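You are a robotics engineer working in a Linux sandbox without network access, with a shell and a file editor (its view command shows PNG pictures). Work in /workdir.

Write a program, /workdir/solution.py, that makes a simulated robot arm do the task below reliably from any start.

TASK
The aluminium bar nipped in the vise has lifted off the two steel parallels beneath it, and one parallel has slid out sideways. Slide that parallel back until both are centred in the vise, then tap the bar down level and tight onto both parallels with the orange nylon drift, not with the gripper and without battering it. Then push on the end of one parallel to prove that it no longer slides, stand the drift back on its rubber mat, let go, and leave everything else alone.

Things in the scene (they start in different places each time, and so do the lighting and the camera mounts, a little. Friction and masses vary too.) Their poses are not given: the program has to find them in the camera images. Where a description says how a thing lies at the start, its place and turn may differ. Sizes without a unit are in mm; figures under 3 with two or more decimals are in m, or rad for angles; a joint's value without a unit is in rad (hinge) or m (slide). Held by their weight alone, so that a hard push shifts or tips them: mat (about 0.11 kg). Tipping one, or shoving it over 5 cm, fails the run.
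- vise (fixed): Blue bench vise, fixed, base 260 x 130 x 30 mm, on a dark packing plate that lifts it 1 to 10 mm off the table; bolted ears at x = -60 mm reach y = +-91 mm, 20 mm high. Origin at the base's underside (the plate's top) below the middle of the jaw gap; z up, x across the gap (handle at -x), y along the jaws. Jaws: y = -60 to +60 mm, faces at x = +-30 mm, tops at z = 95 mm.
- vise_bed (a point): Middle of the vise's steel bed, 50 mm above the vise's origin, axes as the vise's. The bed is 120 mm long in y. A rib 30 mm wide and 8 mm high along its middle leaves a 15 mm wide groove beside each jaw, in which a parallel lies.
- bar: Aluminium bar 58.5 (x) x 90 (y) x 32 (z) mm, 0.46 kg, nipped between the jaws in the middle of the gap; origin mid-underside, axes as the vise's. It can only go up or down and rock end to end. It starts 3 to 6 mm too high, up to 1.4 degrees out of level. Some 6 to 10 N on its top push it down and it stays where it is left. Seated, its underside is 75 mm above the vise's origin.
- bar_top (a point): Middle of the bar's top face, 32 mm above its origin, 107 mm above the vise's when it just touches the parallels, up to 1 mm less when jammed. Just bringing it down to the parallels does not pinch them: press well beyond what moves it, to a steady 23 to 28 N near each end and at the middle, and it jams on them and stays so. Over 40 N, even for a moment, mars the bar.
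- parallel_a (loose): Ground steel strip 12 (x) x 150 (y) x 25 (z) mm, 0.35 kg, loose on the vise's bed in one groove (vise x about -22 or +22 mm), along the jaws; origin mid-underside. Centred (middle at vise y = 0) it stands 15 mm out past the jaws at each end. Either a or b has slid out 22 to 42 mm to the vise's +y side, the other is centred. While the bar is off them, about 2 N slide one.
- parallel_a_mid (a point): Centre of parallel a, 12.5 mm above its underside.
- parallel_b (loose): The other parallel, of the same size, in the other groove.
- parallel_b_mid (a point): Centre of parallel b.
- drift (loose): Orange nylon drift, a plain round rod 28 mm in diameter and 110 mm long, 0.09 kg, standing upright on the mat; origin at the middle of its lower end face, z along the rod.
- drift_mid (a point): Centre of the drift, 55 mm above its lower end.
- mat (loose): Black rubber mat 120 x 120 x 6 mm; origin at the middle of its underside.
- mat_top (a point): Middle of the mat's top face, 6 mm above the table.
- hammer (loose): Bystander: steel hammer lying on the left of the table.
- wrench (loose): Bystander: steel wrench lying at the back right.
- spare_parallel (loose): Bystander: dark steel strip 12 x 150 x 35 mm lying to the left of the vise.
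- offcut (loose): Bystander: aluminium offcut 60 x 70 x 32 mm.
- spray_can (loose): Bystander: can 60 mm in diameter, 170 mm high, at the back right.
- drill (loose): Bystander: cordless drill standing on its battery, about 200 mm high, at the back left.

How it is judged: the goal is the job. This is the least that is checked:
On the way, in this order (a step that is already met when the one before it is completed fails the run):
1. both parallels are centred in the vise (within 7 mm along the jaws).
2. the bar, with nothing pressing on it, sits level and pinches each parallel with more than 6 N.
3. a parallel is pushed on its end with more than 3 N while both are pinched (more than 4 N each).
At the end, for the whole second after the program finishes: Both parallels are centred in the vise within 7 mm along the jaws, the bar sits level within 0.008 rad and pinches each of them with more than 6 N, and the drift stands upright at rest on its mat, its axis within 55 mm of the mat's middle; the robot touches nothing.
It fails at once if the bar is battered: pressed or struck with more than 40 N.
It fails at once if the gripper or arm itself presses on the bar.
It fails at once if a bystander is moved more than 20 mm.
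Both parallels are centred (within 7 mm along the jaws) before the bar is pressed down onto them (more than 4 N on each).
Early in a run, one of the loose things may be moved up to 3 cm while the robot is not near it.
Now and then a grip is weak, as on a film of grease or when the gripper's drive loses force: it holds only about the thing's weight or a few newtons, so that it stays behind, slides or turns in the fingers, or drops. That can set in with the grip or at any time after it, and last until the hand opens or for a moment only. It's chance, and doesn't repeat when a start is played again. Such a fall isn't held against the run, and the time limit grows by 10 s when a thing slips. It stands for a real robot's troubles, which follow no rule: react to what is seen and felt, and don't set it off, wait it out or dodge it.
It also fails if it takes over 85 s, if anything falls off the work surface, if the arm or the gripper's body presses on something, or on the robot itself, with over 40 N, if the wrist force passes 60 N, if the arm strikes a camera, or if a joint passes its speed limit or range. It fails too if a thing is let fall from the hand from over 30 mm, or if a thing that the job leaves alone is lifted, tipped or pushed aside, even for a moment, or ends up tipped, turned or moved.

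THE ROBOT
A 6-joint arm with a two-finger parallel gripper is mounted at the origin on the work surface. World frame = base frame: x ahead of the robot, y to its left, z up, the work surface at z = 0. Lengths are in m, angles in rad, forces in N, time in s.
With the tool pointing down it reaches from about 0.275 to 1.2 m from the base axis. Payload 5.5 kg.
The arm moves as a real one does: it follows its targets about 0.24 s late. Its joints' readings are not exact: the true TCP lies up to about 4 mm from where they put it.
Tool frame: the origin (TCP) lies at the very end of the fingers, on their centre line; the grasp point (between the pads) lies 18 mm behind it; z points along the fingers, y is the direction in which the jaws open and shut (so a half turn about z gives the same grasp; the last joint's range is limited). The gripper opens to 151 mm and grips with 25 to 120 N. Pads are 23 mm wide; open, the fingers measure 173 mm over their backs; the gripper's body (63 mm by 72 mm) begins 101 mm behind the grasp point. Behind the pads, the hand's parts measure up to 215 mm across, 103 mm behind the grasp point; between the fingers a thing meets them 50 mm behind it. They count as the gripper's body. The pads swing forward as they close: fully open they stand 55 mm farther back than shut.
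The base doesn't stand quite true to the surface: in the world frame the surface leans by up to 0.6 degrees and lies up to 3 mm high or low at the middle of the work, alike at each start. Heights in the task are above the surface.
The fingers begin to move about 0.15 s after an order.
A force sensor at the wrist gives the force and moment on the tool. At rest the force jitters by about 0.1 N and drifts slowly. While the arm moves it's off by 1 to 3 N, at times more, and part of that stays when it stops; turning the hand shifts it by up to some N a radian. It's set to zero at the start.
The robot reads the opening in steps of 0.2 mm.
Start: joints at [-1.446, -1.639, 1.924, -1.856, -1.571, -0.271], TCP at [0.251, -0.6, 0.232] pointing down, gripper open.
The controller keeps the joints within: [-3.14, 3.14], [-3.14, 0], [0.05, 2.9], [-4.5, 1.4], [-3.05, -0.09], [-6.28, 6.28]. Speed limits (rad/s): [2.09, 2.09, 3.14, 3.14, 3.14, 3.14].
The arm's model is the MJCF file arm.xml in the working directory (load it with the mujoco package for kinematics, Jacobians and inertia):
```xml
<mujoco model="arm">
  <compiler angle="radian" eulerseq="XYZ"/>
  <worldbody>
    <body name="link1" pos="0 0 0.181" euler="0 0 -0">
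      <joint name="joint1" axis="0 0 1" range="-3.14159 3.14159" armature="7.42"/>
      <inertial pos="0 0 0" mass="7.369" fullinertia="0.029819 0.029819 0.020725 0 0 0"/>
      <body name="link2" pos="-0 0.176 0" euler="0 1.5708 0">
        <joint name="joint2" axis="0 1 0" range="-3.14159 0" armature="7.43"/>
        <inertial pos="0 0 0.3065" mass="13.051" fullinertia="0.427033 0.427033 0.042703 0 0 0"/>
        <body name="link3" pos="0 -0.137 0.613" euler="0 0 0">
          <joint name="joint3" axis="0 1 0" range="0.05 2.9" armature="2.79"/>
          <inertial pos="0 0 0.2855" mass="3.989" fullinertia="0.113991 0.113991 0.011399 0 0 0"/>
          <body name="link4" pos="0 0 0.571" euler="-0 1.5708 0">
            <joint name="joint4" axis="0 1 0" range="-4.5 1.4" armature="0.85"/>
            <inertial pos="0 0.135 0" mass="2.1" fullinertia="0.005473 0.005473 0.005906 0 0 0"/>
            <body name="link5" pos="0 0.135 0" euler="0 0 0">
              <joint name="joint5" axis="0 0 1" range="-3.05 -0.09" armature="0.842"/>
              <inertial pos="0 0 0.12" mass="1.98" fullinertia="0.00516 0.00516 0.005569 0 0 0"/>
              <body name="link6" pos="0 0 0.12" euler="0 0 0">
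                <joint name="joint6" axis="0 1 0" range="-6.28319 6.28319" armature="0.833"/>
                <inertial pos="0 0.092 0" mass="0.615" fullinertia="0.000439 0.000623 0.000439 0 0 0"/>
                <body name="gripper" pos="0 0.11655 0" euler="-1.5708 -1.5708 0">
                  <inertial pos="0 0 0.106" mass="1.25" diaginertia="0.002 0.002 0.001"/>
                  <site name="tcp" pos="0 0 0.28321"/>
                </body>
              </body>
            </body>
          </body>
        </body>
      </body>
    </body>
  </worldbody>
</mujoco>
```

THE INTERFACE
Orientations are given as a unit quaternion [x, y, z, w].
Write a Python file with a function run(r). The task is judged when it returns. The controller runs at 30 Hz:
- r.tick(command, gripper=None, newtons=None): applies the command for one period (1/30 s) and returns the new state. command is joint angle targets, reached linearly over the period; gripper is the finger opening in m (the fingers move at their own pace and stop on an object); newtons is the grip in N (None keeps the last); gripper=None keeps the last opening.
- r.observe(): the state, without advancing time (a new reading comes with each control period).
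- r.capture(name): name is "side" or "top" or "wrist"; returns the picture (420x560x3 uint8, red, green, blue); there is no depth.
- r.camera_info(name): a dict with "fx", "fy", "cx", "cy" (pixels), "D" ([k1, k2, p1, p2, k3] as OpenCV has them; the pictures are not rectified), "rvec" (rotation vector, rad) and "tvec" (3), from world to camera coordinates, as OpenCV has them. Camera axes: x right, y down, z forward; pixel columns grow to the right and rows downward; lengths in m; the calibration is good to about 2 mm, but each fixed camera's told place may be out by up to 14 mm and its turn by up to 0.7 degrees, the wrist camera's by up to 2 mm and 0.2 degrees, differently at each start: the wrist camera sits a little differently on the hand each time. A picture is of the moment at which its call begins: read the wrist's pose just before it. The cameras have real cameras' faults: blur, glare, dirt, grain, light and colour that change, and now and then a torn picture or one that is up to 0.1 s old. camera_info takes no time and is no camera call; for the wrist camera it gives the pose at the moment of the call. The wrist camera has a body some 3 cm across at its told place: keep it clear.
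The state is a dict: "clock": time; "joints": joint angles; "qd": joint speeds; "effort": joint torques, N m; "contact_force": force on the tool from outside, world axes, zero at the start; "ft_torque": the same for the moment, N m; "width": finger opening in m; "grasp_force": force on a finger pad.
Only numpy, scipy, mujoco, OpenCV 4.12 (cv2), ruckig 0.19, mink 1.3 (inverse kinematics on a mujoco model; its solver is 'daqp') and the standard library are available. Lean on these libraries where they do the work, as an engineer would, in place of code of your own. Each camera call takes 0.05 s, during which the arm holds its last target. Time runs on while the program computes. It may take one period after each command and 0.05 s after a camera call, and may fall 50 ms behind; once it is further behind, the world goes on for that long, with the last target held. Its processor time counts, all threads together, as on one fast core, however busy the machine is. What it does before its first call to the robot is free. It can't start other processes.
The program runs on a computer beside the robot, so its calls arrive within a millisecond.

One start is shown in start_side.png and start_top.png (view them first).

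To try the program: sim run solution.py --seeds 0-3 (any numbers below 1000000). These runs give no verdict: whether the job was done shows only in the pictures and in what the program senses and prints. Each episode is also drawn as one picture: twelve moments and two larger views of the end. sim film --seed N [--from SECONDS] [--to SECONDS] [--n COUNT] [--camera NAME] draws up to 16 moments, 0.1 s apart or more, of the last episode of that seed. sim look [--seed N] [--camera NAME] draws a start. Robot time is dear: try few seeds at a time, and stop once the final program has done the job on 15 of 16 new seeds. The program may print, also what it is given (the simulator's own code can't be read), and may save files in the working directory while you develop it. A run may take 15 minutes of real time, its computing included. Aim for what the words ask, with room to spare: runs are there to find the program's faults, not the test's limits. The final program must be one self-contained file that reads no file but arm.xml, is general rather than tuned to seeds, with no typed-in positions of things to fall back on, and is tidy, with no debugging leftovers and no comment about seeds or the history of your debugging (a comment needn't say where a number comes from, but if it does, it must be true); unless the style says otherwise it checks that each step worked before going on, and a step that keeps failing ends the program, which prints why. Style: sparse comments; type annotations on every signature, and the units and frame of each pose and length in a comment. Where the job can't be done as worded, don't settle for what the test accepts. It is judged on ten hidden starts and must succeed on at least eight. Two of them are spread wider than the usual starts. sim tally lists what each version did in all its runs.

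View /workdir/start_side.png

View /workdir/start_top.png

```bash
cd /workdir; ls -la; cat arm.xml | head -5; sim --help; sim run --help; sim look --help; sim film --help; nproc; python -V
```

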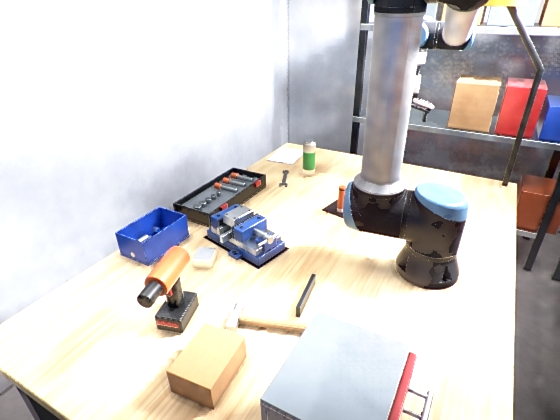

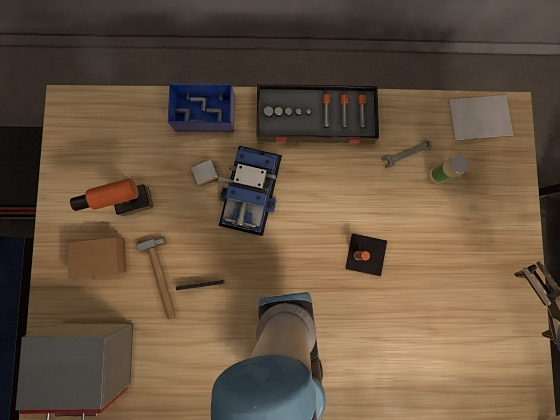

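```text
total 524
drwxr-xr-x  3 agent agent   4096 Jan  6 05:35 .
drwxr-xr-x 23 root  root    4096 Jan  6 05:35 ..
-rw-r--r--  1 agent agent   1917 Jan  1  1970 arm.xml
drwxr-xr-x  2 agent agent   4096 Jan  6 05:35 pics
-rw-r--r--  1 agent agent 227783 Jan  1  1970 start_side.png
-rw-r--r--  1 agent agent 290474 Jan  1  1970 start_top.png
<mujoco model="arm">
  <compiler angle="radian" eulerseq="XYZ"/>
  <worldbody>
    <body name="link1" pos="0 0 0.181" euler="0 0 -0">
      <joint name="joint1" axis="0 0 1" range="-3.14159 3.14159" armature="7.42"/>
usage: sim [-h] {run,look,film,tally} ...

positional arguments:
  {run,look,film,tally}

options:
  -h, --help            show this help message and exit
usage: sim run [-h] [--seeds SEEDS] [--film] program

positional arguments:
  program

options:
  -h, --help     show this help message and exit
  --seeds SEEDS
  --film
usage: sim look [-h] [--seed SEED] [--camera CAMERA]

options:
  -h, --help       show this help message and exit
  --seed SEED
  --camera CAMERA
usage: sim film [-h] [--seed SEED] [--from START] [--to STOP] [--n N]
                [--camera CAMERA]

options:
  -h, --help       show this help message and exit
  --seed SEED
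  --from START
  --to STOP
  --n N
  --camera CAMERA
4
Python 3.13.15
```

```bash
cd /workdir; for s in 0 1 2 3 4 5; do sim look --seed $s --camera top; done; sim look --seed 0 --camera wrist; sim look --seed 0; ls pics; sim tally
```

```text
picture: /workdir/pics/look_1.png
picture: /workdir/pics/look_2.png
picture: /workdir/pics/look_3.png
picture: /workdir/pics/look_4.png
picture: /workdir/pics/look_5.png
picture: /workdir/pics/look_6.png
picture: /workdir/pics/look_7.png
picture: /workdir/pics/look_8.png
look_1.png
look_2.png
look_3.png
look_4.png
look_5.png
look_6.png
look_7.png
look_8.png
no runs yet
```

```bash
cd /workdir; python -c "
import cv2,numpy as np
I=[cv2.imread(f'pics/look_{i}.png') for i in range(1,9)]
print([i.shape for i in I])
cv2.imwrite('m.png',np.vstack([np.hstack(I[0:3]),np.hstack(I[3:6])]))"; pip list 2>/dev/null
```

View /workdir/m.png

View /workdir/pics/look_7.png

```text
[(420, 560, 3), (420, 560, 3), (420, 560, 3), (420, 560, 3), (420, 560, 3), (420, 560, 3), (420, 560, 3), (420, 560, 3)]
```

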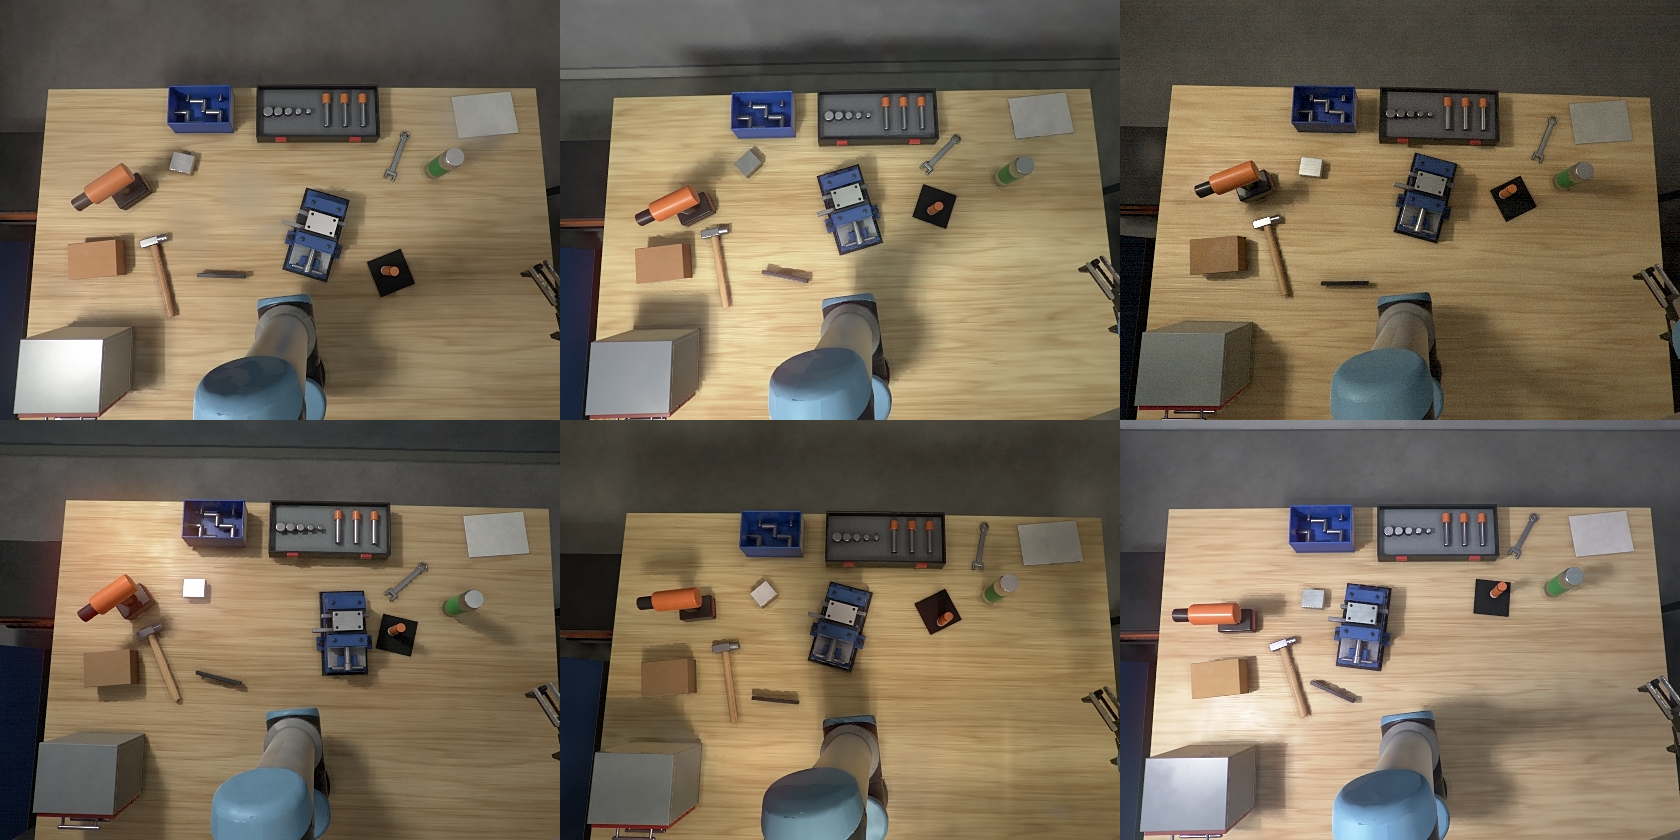

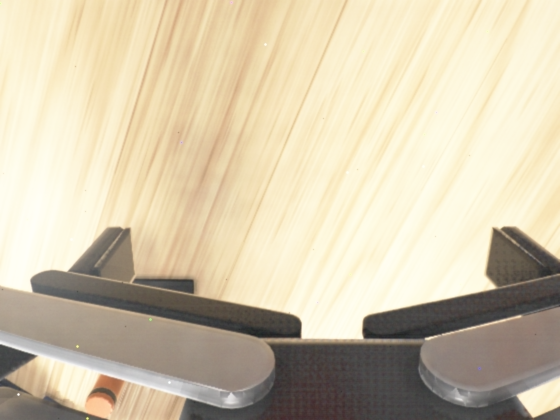

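```bash
cd /workdir; mkdir -p dev; cat > dev/p0.py <<'E'
import numpy as np, mujoco, cv2
def run(r):
    np.set_printoptions(precision=4,suppress=True)
    m=mujoco.MjModel.from_xml_path('arm.xml'); d=mujoco.MjData(m)
    s=r.observe(); print(s)
    d.qpos[:]=s['joints']; mujoco.mj_kinematics(m,d)
    p=d.site_xpos[0]; R=d.site_xmat[0].reshape(3,3); print(p,R)
    for n in ('top','side','wrist'):
        c=r.camera_info(n); print(n,c)
        Rc=cv2.Rodrigues(np.array(c['rvec']))[0]; pc=-Rc.T@np.array(c['tvec']); print(pc,Rc.T)
        if n=='wrist': print(R.T@(pc-p),R.T@Rc.T)
E
sim run dev/p0.py --seeds 0
```

```text
seed 0: ran (1.3 s)
  peaks (forces smoothed over 0.04 s; joint_speed as a share of its limit): {'wrist_N': 0.03, 'joint_speed': 0.0}
  printed:
    {'clock': 0.0, 'joints': array([-1.446 , -1.6387,  1.9242, -1.8563, -1.5708, -0.271 ]), 'qd': array([ 0.0019, -0.0011, -0.0029, -0.0021, -0.0024, -0.0001]), 'effort': array([  0.3123, -40.6328, -47.1786,  -4.5524,   0.0242,   0.0129]), 'contact_force': array([0., 0., 0.]), 'ft_torque': array([-0.    , -0.0007,  0.0004]), 'grasp_force': 0.0, 'width': 0.150715}
    [ 0.2506 -0.5998  0.232 ] [[ 0.3856 -0.9227 -0.    ]
     [-0.9227 -0.3856  0.    ]
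     [-0.      0.     -1.    ]]
    top {'fx': 377.475, 'fy': 377.06666666666666, 'cx': 287.94083333333333, 'cy': 210.02499999999998, 'D': array([-0.0546,  0.0641,  0.0003, -0.    , -0.0207]), 'rvec': array([ 2.1447, -2.1725,  0.1366]), 'tvec': array([0.025 , 0.5239, 1.175 ])}
    [0.375  0.0223 1.2306] [[-0.013  -0.9923  0.1235]
     [-0.9999  0.0127 -0.0033]
     [ 0.0017 -0.1235 -0.9923]]
    side {'fx': 378.23625, 'fy': 377.85125, 'cx': 281.32, 'cy': 210.3925, 'D': array([-0.0533,  0.0613,  0.0001,  0.0002, -0.0203]), 'rvec': array([ 0.6738, -2.4128,  1.4504]), 'tvec': array([0.451 , 0.1942, 1.1581])}
    [-0.0623  1.0369  0.7094] [[-0.863  -0.2597  0.4334]
     [-0.5046  0.3988 -0.7657]
     [ 0.026  -0.8795 -0.4752]]
    wrist {'fx': 426.3875, 'fy': 426.3875, 'cx': 272.7625, 'cy': 183.51250000000002, 'D': array([ 0.16, -0.22,  0.  ,  0.  ,  0.  ]), 'rvec': array([-0.5969,  2.9811,  0.4844]), 'tvec': array([0.0162, 0.5539, 0.6656])}
    [ 0.2984 -0.6732  0.4559] [[-0.9229 -0.3652 -0.1219]
     [-0.385   0.8754  0.2922]
     [ 0.      0.3167 -0.9485]]
    [ 0.0862 -0.0158 -0.2239] [[-0.0006 -0.9485 -0.3166]
     [ 1.     -0.0006 -0.0002]
     [-0.     -0.3166  0.9485]]
1 run
```

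```bash
cd /workdir; python -c "
import cv2,numpy as np
I=[cv2.imread(f'pics/look_{i}.png') for i in range(1,7)]
C=[(315,235),(290,210),(305,198),(345,212),(280,207),(242,207)]
o=[cv2.resize(i[y-60:y+60,x-60:x+60],None,fx=4,fy=4,interpolation=cv2.INTER_CUBIC) for i,(x,y) in zip(I,C)]
cv2.imwrite('m.png',np.vstack([np.hstack(o[0:3]),np.hstack(o[3:6])]))"; python -c "
import mink,ruckig,inspect
print(inspect.signature(mink.solve_ik)); print(inspect.signature(mink.FrameTask.__init__)); print(dir(ruckig))"
```

View /workdir/m.png

```text
(configuration: mink.configuration.Configuration, tasks: Sequence[mink.tasks.task.BaseTask], dt: float, solver: str, damping: float = 1e-12, safety_break: bool = False, limits: Optional[Sequence[mink.limits.limit.Limit]] = None, constraints: Optional[Sequence[mink.tasks.task.Task]] = None, **kwargs) -> numpy.ndarray
(self, frame_name: 'str | int', frame_type: 'str', position_cost: 'npt.ArrayLike', orientation_cost: 'npt.ArrayLike', gain: 'float' = 1.0, lm_damping: 'float' = 0.0)
['Bound', 'BrakeProfile', 'Continuous', 'ControlInterface', 'Discrete', 'DurationDiscretization', 'Error', 'ErrorExecutionTimeCalculation', 'ErrorInvalidInput', 'ErrorPositionalLimits', 'ErrorSynchronizationCalculation', 'Finished', 'InputParameter', 'No', 'OutputParameter', 'Phase', 'Position', 'Profile', 'Result', 'Ruckig', 'RuckigError', 'Synchronization', 'Time', 'TimeIfNecessary', 'Trajectory', 'Velocity', 'Working', '__doc__', '__file__', '__loader__', '__name__', '__package__', '__spec__', '__version__']
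```

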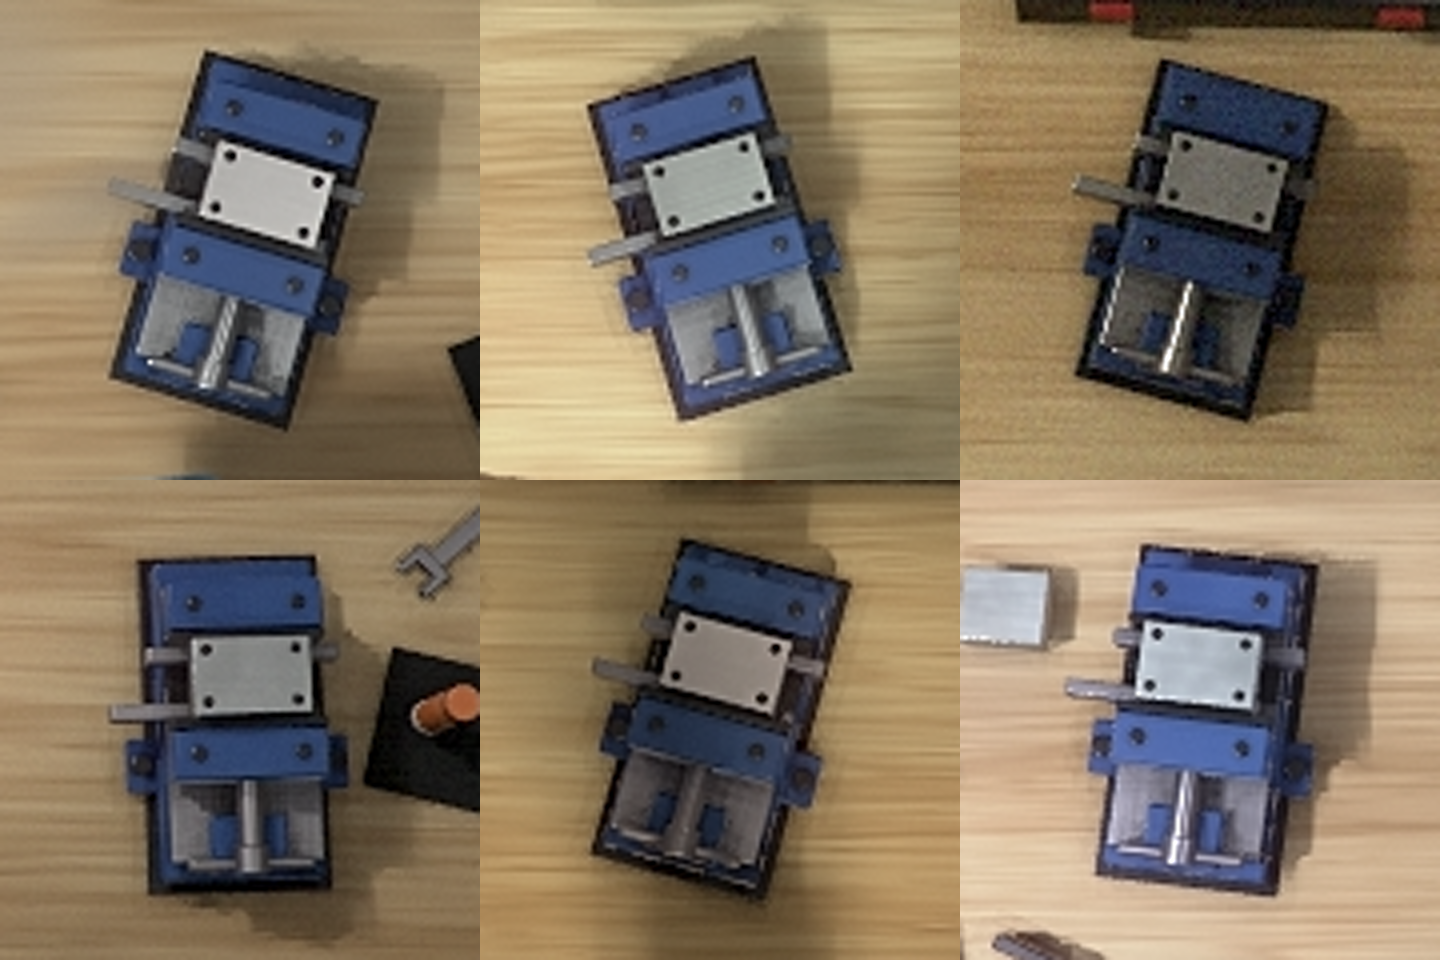

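```bash
cd /workdir; cat > dev/base.py <<'E'
import numpy as np, mujoco, cv2, mink, ruckig, pickle
from scipy.spatial.transform import Rotation
DT=1/30
class Cam:
    def __init__(s,img,info):
        s.img=img; s.info=info
        s.K=np.array([[info['fx'],0,info['cx']],[0,info['fy'],info['cy']],[0,0,1]]); s.D=np.array(info['D'],float)
        s.r=np.array(info['rvec'],float); s.t=np.array(info['tvec'],float); s.R=cv2.Rodrigues(s.r)[0]; s.c=-s.R.T@s.t
    def proj(s,P):
        P=np.asarray(P,float); q=P@s.R.T+s.t; x=q[...,0]/q[...,2]; y=q[...,1]/q[...,2]; r2=x*x+y*y
        k1,k2,p1,p2,k3=s.D; f=1+r2*(k1+r2*(k2+r2*k3))
        return np.stack([s.K[0,0]*(x*f+2*p1*x*y+p2*(r2+2*x*x))+s.K[0,2],s.K[1,1]*(y*f+p1*(r2+2*y*y)+2*p2*x*y)+s.K[1,2]],-1)
    def plane(s,uv,z):
        n=cv2.undistortPoints(np.asarray(uv,float).reshape(-1,1,2),s.K,s.D).reshape(-1,2)
        d=np.c_[n,np.ones(len(n))]@s.R
        return s.c+d*((z-s.c[2])/d[:,2:])
    def rect(s,o,yaw,xs,ys):
        X,Y=np.meshgrid(xs,ys,indexing='ij'); c,sn=np.cos(yaw),np.sin(yaw)
        uv=s.proj(np.stack([o[0]+c*X-sn*Y,o[1]+sn*X+c*Y,0*X+o[2]],-1)).astype(np.float32)
        return cv2.remap(s.img,uv[...,0],uv[...,1],cv2.INTER_CUBIC)
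def down(yaw):
    c,s=np.cos(yaw),np.sin(yaw); return np.array([[c,s,0],[s,-c,0],[0,0,-1.]])
class Arm:
    def __init__(s,r):
        s.m=mujoco.MjModel.from_xml_path('arm.xml'); s.cfg=mink.Configuration(s.m); s.task=mink.FrameTask('tcp','site',1.,1.)
        s.r=r; s.s=r.observe(); s.q=np.array(s.s['joints']); s.log=[]
    def fk(s,q):
        s.cfg.update(q); T=s.cfg.get_transform_frame_to_world('tcp','site'); return T.translation().copy(),T.rotation().as_matrix()
    def ik(s,p,R,n=3):
        s.task.set_target(mink.SE3.from_rotation_and_translation(mink.SO3.from_matrix(R),np.array(p,float))); s.cfg.update(s.q)
        for _ in range(n): s.cfg.integrate_inplace(mink.solve_ik(s.cfg,[s.task],1.,'daqp',1e-9,limits=[]),1.)
        return s.cfg.q.copy()
    def tick(s,**k):
        s.s=s.r.tick(s.q,**k); s.log.append(np.r_[s.s['clock'],s.fk(s.q)[0],s.fk(s.s['joints'])[0],s.s['contact_force'],s.s['width'],s.s['grasp_force']])
    def wait(s,t,**k):
        for _ in range(round(t/DT)): s.tick(**k)
    def move(s,p,R,v=.6,a=1.5):
        p0,R0=s.fk(s.q); w=Rotation.from_matrix(R@R0.T).as_rotvec(); L=max(np.linalg.norm(p-p0),.35*np.linalg.norm(w),1e-5)
        i=ruckig.InputParameter(1); i.current_position=[0]; i.target_position=[L]; i.max_velocity=[v]; i.max_acceleration=[a]; i.max_jerk=[10]
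        T=ruckig.Trajectory(1); ruckig.Ruckig(1).calculate(i,T)
        for k in range(1,int(T.duration/DT)+2):
            u=T.at_time(min(k*DT,T.duration))[0][0]/L
            s.q=s.ik(p0+u*(p-p0),Rotation.from_rotvec(u*w).as_matrix()@R0,2); s.tick()
    def look(s,n):
        i=s.r.camera_info(n); return Cam(s.r.capture(n),i)
E
cat > dev/off0.py <<'E'
import sys; sys.path.insert(0,'dev')
E
cat dev/base.py > dev/p1.py; cat >> dev/p1.py <<'E'
def run(r):
    a=Arm(r); top=a.look('top'); side=a.look('side'); out={'top':(top.img,top.info),'side':(side.img,side.info)}
    xs=np.arange(.3,.85,.003); ys=np.arange(-.55,.35,.003)
    im=top.rect([0,0,.09],0,xs,ys).astype(float)+5
    b=((im[...,2]>1.5*im[...,0])&(im[...,2]>1.2*im[...,1])&(im[...,2]>45)).astype(np.uint8)
    b=cv2.morphologyEx(b,cv2.MORPH_CLOSE,np.ones((31,31)))
    n,l,st,c=cv2.connectedComponentsWithStats(b); k=1+np.argmax(st[1:,4]); (cx,cy),(w,h),an=cv2.minAreaRect(np.argwhere(l==k).astype(np.float32))
    yaw=np.radians(an+(90 if h>w else 0)); yaw=(yaw+np.pi/2)%np.pi-np.pi/2
    e=np.array([np.cos(yaw),np.sin(yaw),0]); ey=np.array([-e[1],e[0],0]); v=np.array([xs[0]+cx*.003,ys[0]+cy*.003,0])+.03*e
    o=((im[...,0]>1.9*im[...,1])&(im[...,0]>90)&(ys<0)[None]).astype(np.uint8)
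    n,l,st,c=cv2.connectedComponentsWithStats(o); k=1+np.argmax(st[1:,4]); d=np.array([xs[0]+c[k,1]*.003,ys[0]+c[k,0]*.003,0])
    print(v,yaw,d); out['guess']=(v,yaw,d)
    Z=np.array([0,0,1.])
    def shot(n):
        a.wait(.6); c=a.look('wrist'); out[n]=(c.img,c.info,a.fk(a.s['joints']))
    a.move(np.array([.3,-.56,.26]),a.fk(a.q)[1])
    a.move(d-.05*e+.24*Z,down(yaw)); shot('d0')
    a.move(d+.15*Z,down(yaw)); shot('d1')
    a.move(d+.22*Z,down(yaw))
    a.tick(gripper=0.,newtons=40)
    a.move(v-.05*e+.2*Z,down(yaw)); shot('v0')
    a.move(v-.05*e+.06*ey+.15*Z,down(yaw)); shot('v1')
    a.move(v-.03*e+.12*ey+.13*Z,down(yaw)); shot('v2')
    out['log']=np.array(a.log)
    pickle.dump(out,open('dev/d_%d_%d.pkl'%(v[0]*1e3,v[1]*1e3),'wb'))
E
sim run dev/p1.py --seeds 0-3; ls dev pics
```

```text
seed 0: ran (10.52 s)
  peaks (forces smoothed over 0.04 s; joint_speed as a share of its limit): {'wrist_N': 2.35, 'joint_speed': 0.46}
  printed:
    [ 0.45336519 -0.06910347  0.        ] -0.3129011880600263 [ 0.74021739 -0.19234783  0.        ]
seed 1: ran (10.45 s)
  peaks (forces smoothed over 0.04 s; joint_speed as a share of its limit): {'wrist_N': 2.29, 'joint_speed': 0.46}
  printed:
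    [0.53963366 0.04465845 0.        ] 0.244978679261884 [ 0.72136957 -0.17056522  0.        ]
seed 2: ran (10.38 s)
  peaks (forces smoothed over 0.04 s; joint_speed as a share of its limit): {'wrist_N': 2.29, 'joint_speed': 0.46}
  printed:
    [ 0.60051098 -0.0328547   0.        ] -0.2536740833133173 [ 0.7485 -0.191   0.    ]
seed 3: ran (10.35 s)
  peaks (forces smoothed over 0.04 s; joint_speed as a share of its limit): {'wrist_N': 2.29, 'joint_speed': 0.45}
  printed:
    [ 0.52359903 -0.13162611  0.        ] 0.04345089631135024 [ 0.73793182 -0.20411364  0.        ]
seed 0 drawn, picture: /workdir/pics/film_5_0.png
seed 1 drawn, picture: /workdir/pics/film_5_1.png
seed 2 drawn, picture: /workdir/pics/film_5_2.png
seed 3 drawn, picture: /workdir/pics/film_5_3.png
4 run
dev:
base.py
d_453_-69.pkl
d_523_-131.pkl
d_539_44.pkl
d_600_-32.pkl
off0.py
p0.py
p1.py

pics:
film_5_0.png
film_5_1.png
film_5_2.png
film_5_3.png
look_1.png
look_2.png
look_3.png
look_4.png
look_5.png
look_6.png
look_7.png
look_8.png
```

```bash
cd /workdir; python -c "
import cv2,numpy as np,pickle,glob
R=[]
for f in sorted(glob.glob('dev/d_*.pkl')):
    o=pickle.load(open(f,'rb')); R.append(np.hstack([o[k][0][...,::-1] for k in ('v0','v1','v2')]))
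cv2.imwrite('m.png',np.vstack(R))"
```

View /workdir/m.png

View /workdir/pics/film_5_0.png

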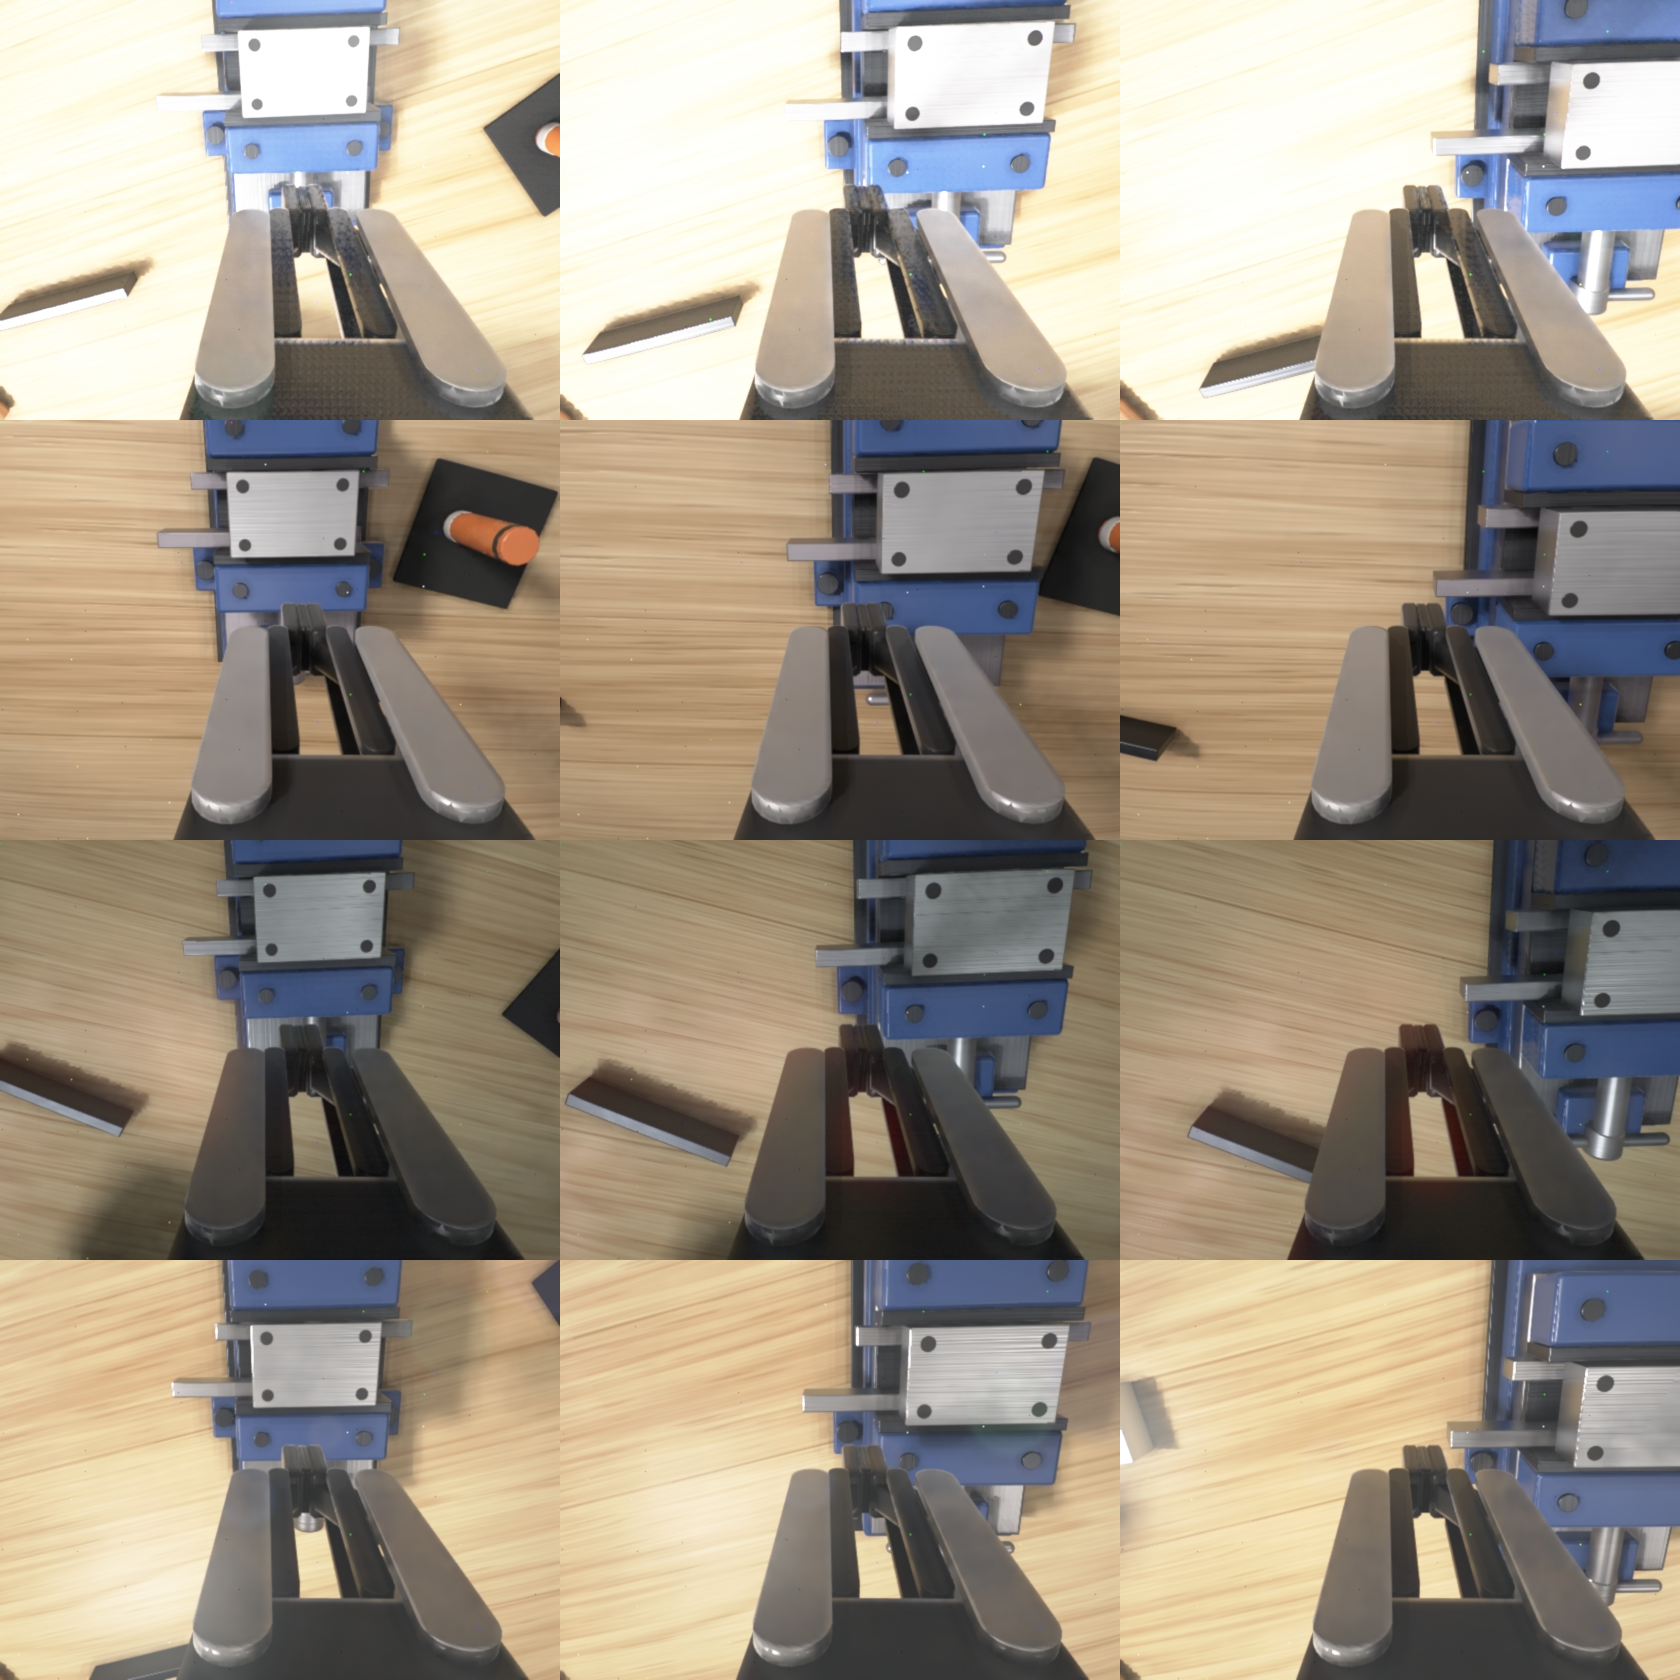

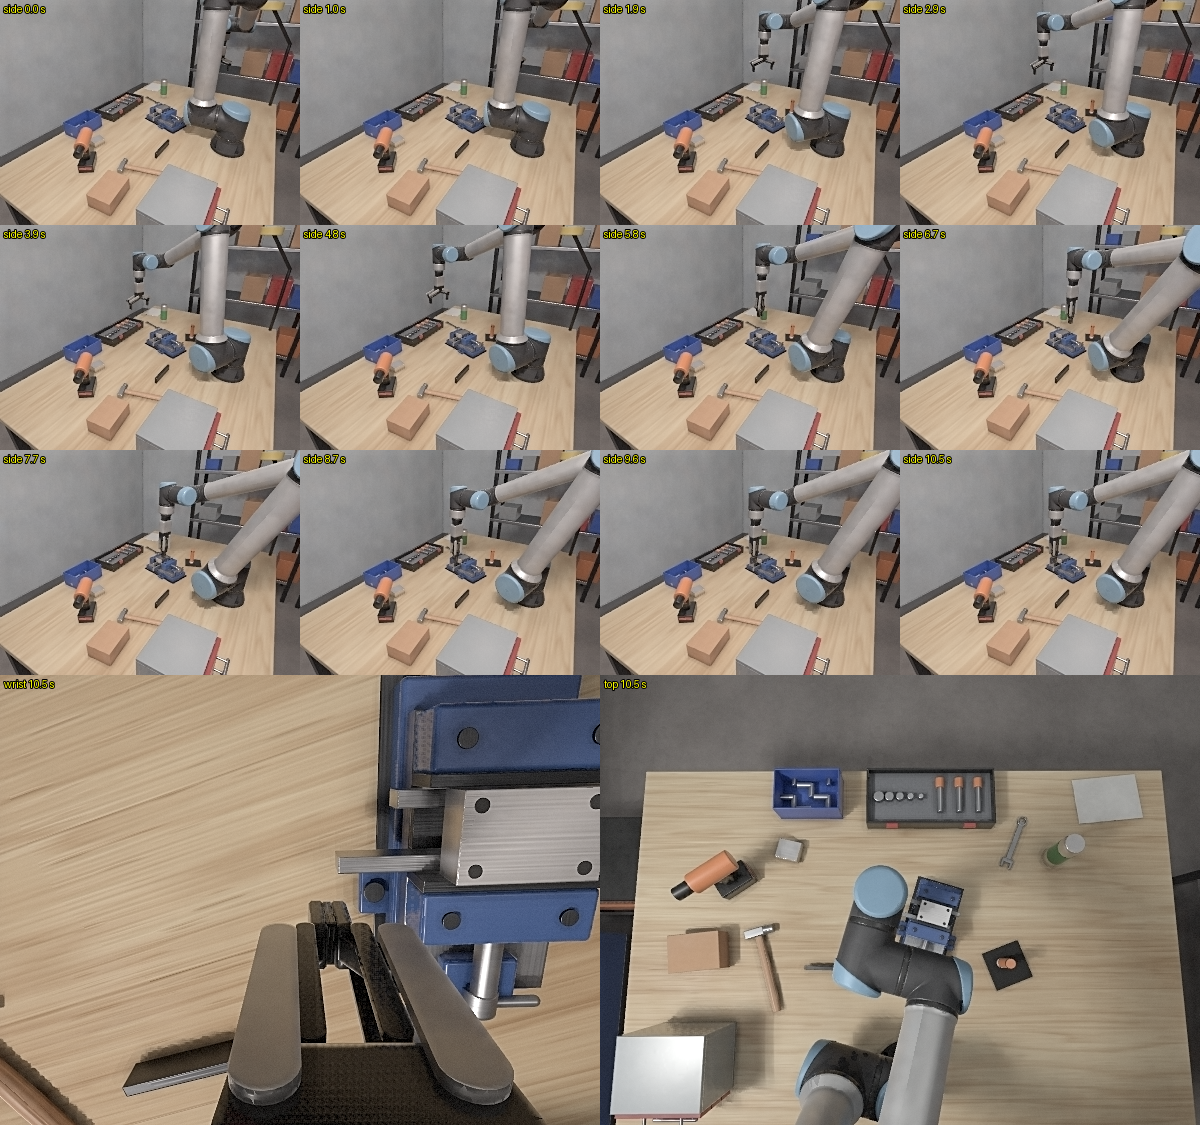

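```bash
cd /workdir; cat > dev/a1.py <<'E'
import sys,glob; sys.path.insert(0,'dev')
from base import *
from scipy.optimize import least_squares
np.set_printoptions(precision=4,suppress=True,linewidth=150)
rows=[]
def holes(c,v,yaw):
    g=cv2.cvtColor(c.img,cv2.COLOR_RGB2GRAY).astype(np.float32)
    xs=np.arange(-.12,.12,.0005); o=v+[0,0,.115]
    im=cv2.cvtColor(c.rect(o,yaw,xs,xs),cv2.COLOR_RGB2GRAY).astype(np.float32)
    im=np.log(im+10); d=cv2.GaussianBlur(im,(0,0),9)-cv2.GaussianBlur(im,(0,0),5)
    T=np.ones((31,31),np.float32); cv2.circle(T,(15,15),8,0,-1); T=cv2.GaussianBlur(T,(0,0),1)
    m=cv2.matchTemplate(im,T,cv2.TM_CCOEFF_NORMED)
    pk=np.argwhere((m==cv2.dilate(m,np.ones((21,21))))&(m>.7)); out=[]
    for i,j in pk:
        w=im[i:i+31,j:j+31]; w=np.exp(w); bg=np.median(w); w=np.clip(bg-w,0,None); w=np.clip(w/w.max()-.3,0,.4); Y,X=np.mgrid[-15:16,-15:16]; w*=(X*X+Y*Y<170)
        x=xs[i+15]+.0005*(w*Y).sum()/w.sum(); y=xs[j+15]+.0005*(w*X).sum()/w.sum()
        P=o+[np.cos(yaw)*x-np.sin(yaw)*y,np.sin(yaw)*x+np.cos(yaw)*y,0]; out.append((P,c.proj(P),m[i,j]))
    return out
for f in sorted(glob.glob('dev/d_*.pkl')):
    o=pickle.load(open(f,'rb')); v,yaw,_=o['guess']; C=[Cam(*o[k][:2]) for k in('v0','v1','v2')]
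    for k,c in zip(('d0','v0','v1'),[Cam(*o[k][:2]) for k in('d0','v0','v1')]):
        p,R=o[k][2]; print('cam in tool',R.T@(c.c-p))
    H=[holes(c,v,yaw) for c in C]; pts=[]
    for P,uv,s in H[0]:
        obs=[(C[0],uv)]+[(c,h[1]) for c,hh in zip(C[1:],H[1:]) for h in hh if np.linalg.norm(h[0]-P)<.012]
        if len(obs)>1:
            r=least_squares(lambda X:np.concatenate([c.proj(X)-u for c,u in obs]),P); pts.append(r.x)
    pts=np.array(pts); b=pts[np.argsort(-pts[:,2])[:4]]; ce=b.mean(0); u=np.linalg.svd((b-ce)[:,:2])[2][1]; u*=np.sign(u[0]); yw=np.arctan2(u[1],u[0])
    Rz=Rotation.from_euler('z',yw).as_matrix(); print(f,ce,yw,ce-v,yaw); print((pts-ce)@Rz*1e3)
    xs=np.arange(.1,-.1,-.0005); ys=np.arange(.14,-.14,-.0005)
    rows.append(np.hstack([C[0].rect(ce,yw,xs,ys),C[0].rect(ce-[0,0,.0365],yw,xs,ys),C[1].rect(ce-[0,0,.0365],yw,xs,ys)]))
    o['fine']=(ce,yw); pickle.dump(o,open(f,'wb'))
cv2.imwrite('m.png',np.vstack(rows)[...,::-1])
E
python dev/a1.py
```

View /workdir/m.png

```text
cam in tool [ 0.0862 -0.0158 -0.2239]
cam in tool [ 0.0862 -0.0158 -0.2239]
cam in tool [ 0.0862 -0.0158 -0.2239]
dev/d_453_-69.pkl [ 0.4655 -0.0793  0.1121] -0.2885850218913924 [ 0.0121 -0.0102  0.1121] -0.3129011880600263
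[[-20.1113  33.7513   0.5843]
 [-19.8688 -34.0958  -0.5739]
 [ 19.9082  34.053    0.3703]
 [ 20.072  -33.7084  -0.3808]]
cam in tool [ 0.0862 -0.0158 -0.2239]
cam in tool [ 0.0862 -0.0158 -0.2239]
cam in tool [ 0.0862 -0.0158 -0.2239]
dev/d_523_-131.pkl [ 0.5237 -0.1295  0.1203] 0.05207056234211513 [0.0001 0.0022 0.1203] 0.04345089631135024
[[-20.0548  33.9039   0.1005]
 [-19.9577 -34.0812   0.1869]
 [ 19.9505  34.0939  -0.0915]
 [ 20.062  -33.9167  -0.1958]]
cam in tool [ 0.0862 -0.0158 -0.2239]
cam in tool [ 0.0862 -0.0158 -0.2239]
cam in tool [ 0.0862 -0.0158 -0.2239]
dev/d_539_44.pkl [0.5541 0.0311 0.1139] 0.273522780061785 [ 0.0144 -0.0135  0.1139] 0.244978679261884
[[-20.001   33.9487   0.0341]
 [-19.973  -34.0525   0.3399]
 [ 19.94    34.032   -0.3746]
 [ 20.034  -33.9283   0.0006]]
cam in tool [ 0.0862 -0.0158 -0.2239]
cam in tool [ 0.0862 -0.0158 -0.2239]
cam in tool [ 0.0862 -0.0158 -0.2239]
dev/d_600_-32.pkl [ 0.5894 -0.0444  0.1183] -0.23954171594590096 [-0.0111 -0.0116  0.1183] -0.2536740833133173
[[-20.0367  33.994   -0.0884]
 [-20.0189 -34.0066   0.2637]
 [ 20.0293  34.0144  -0.2855]
 [ 20.0264 -34.0018   0.1103]]
```

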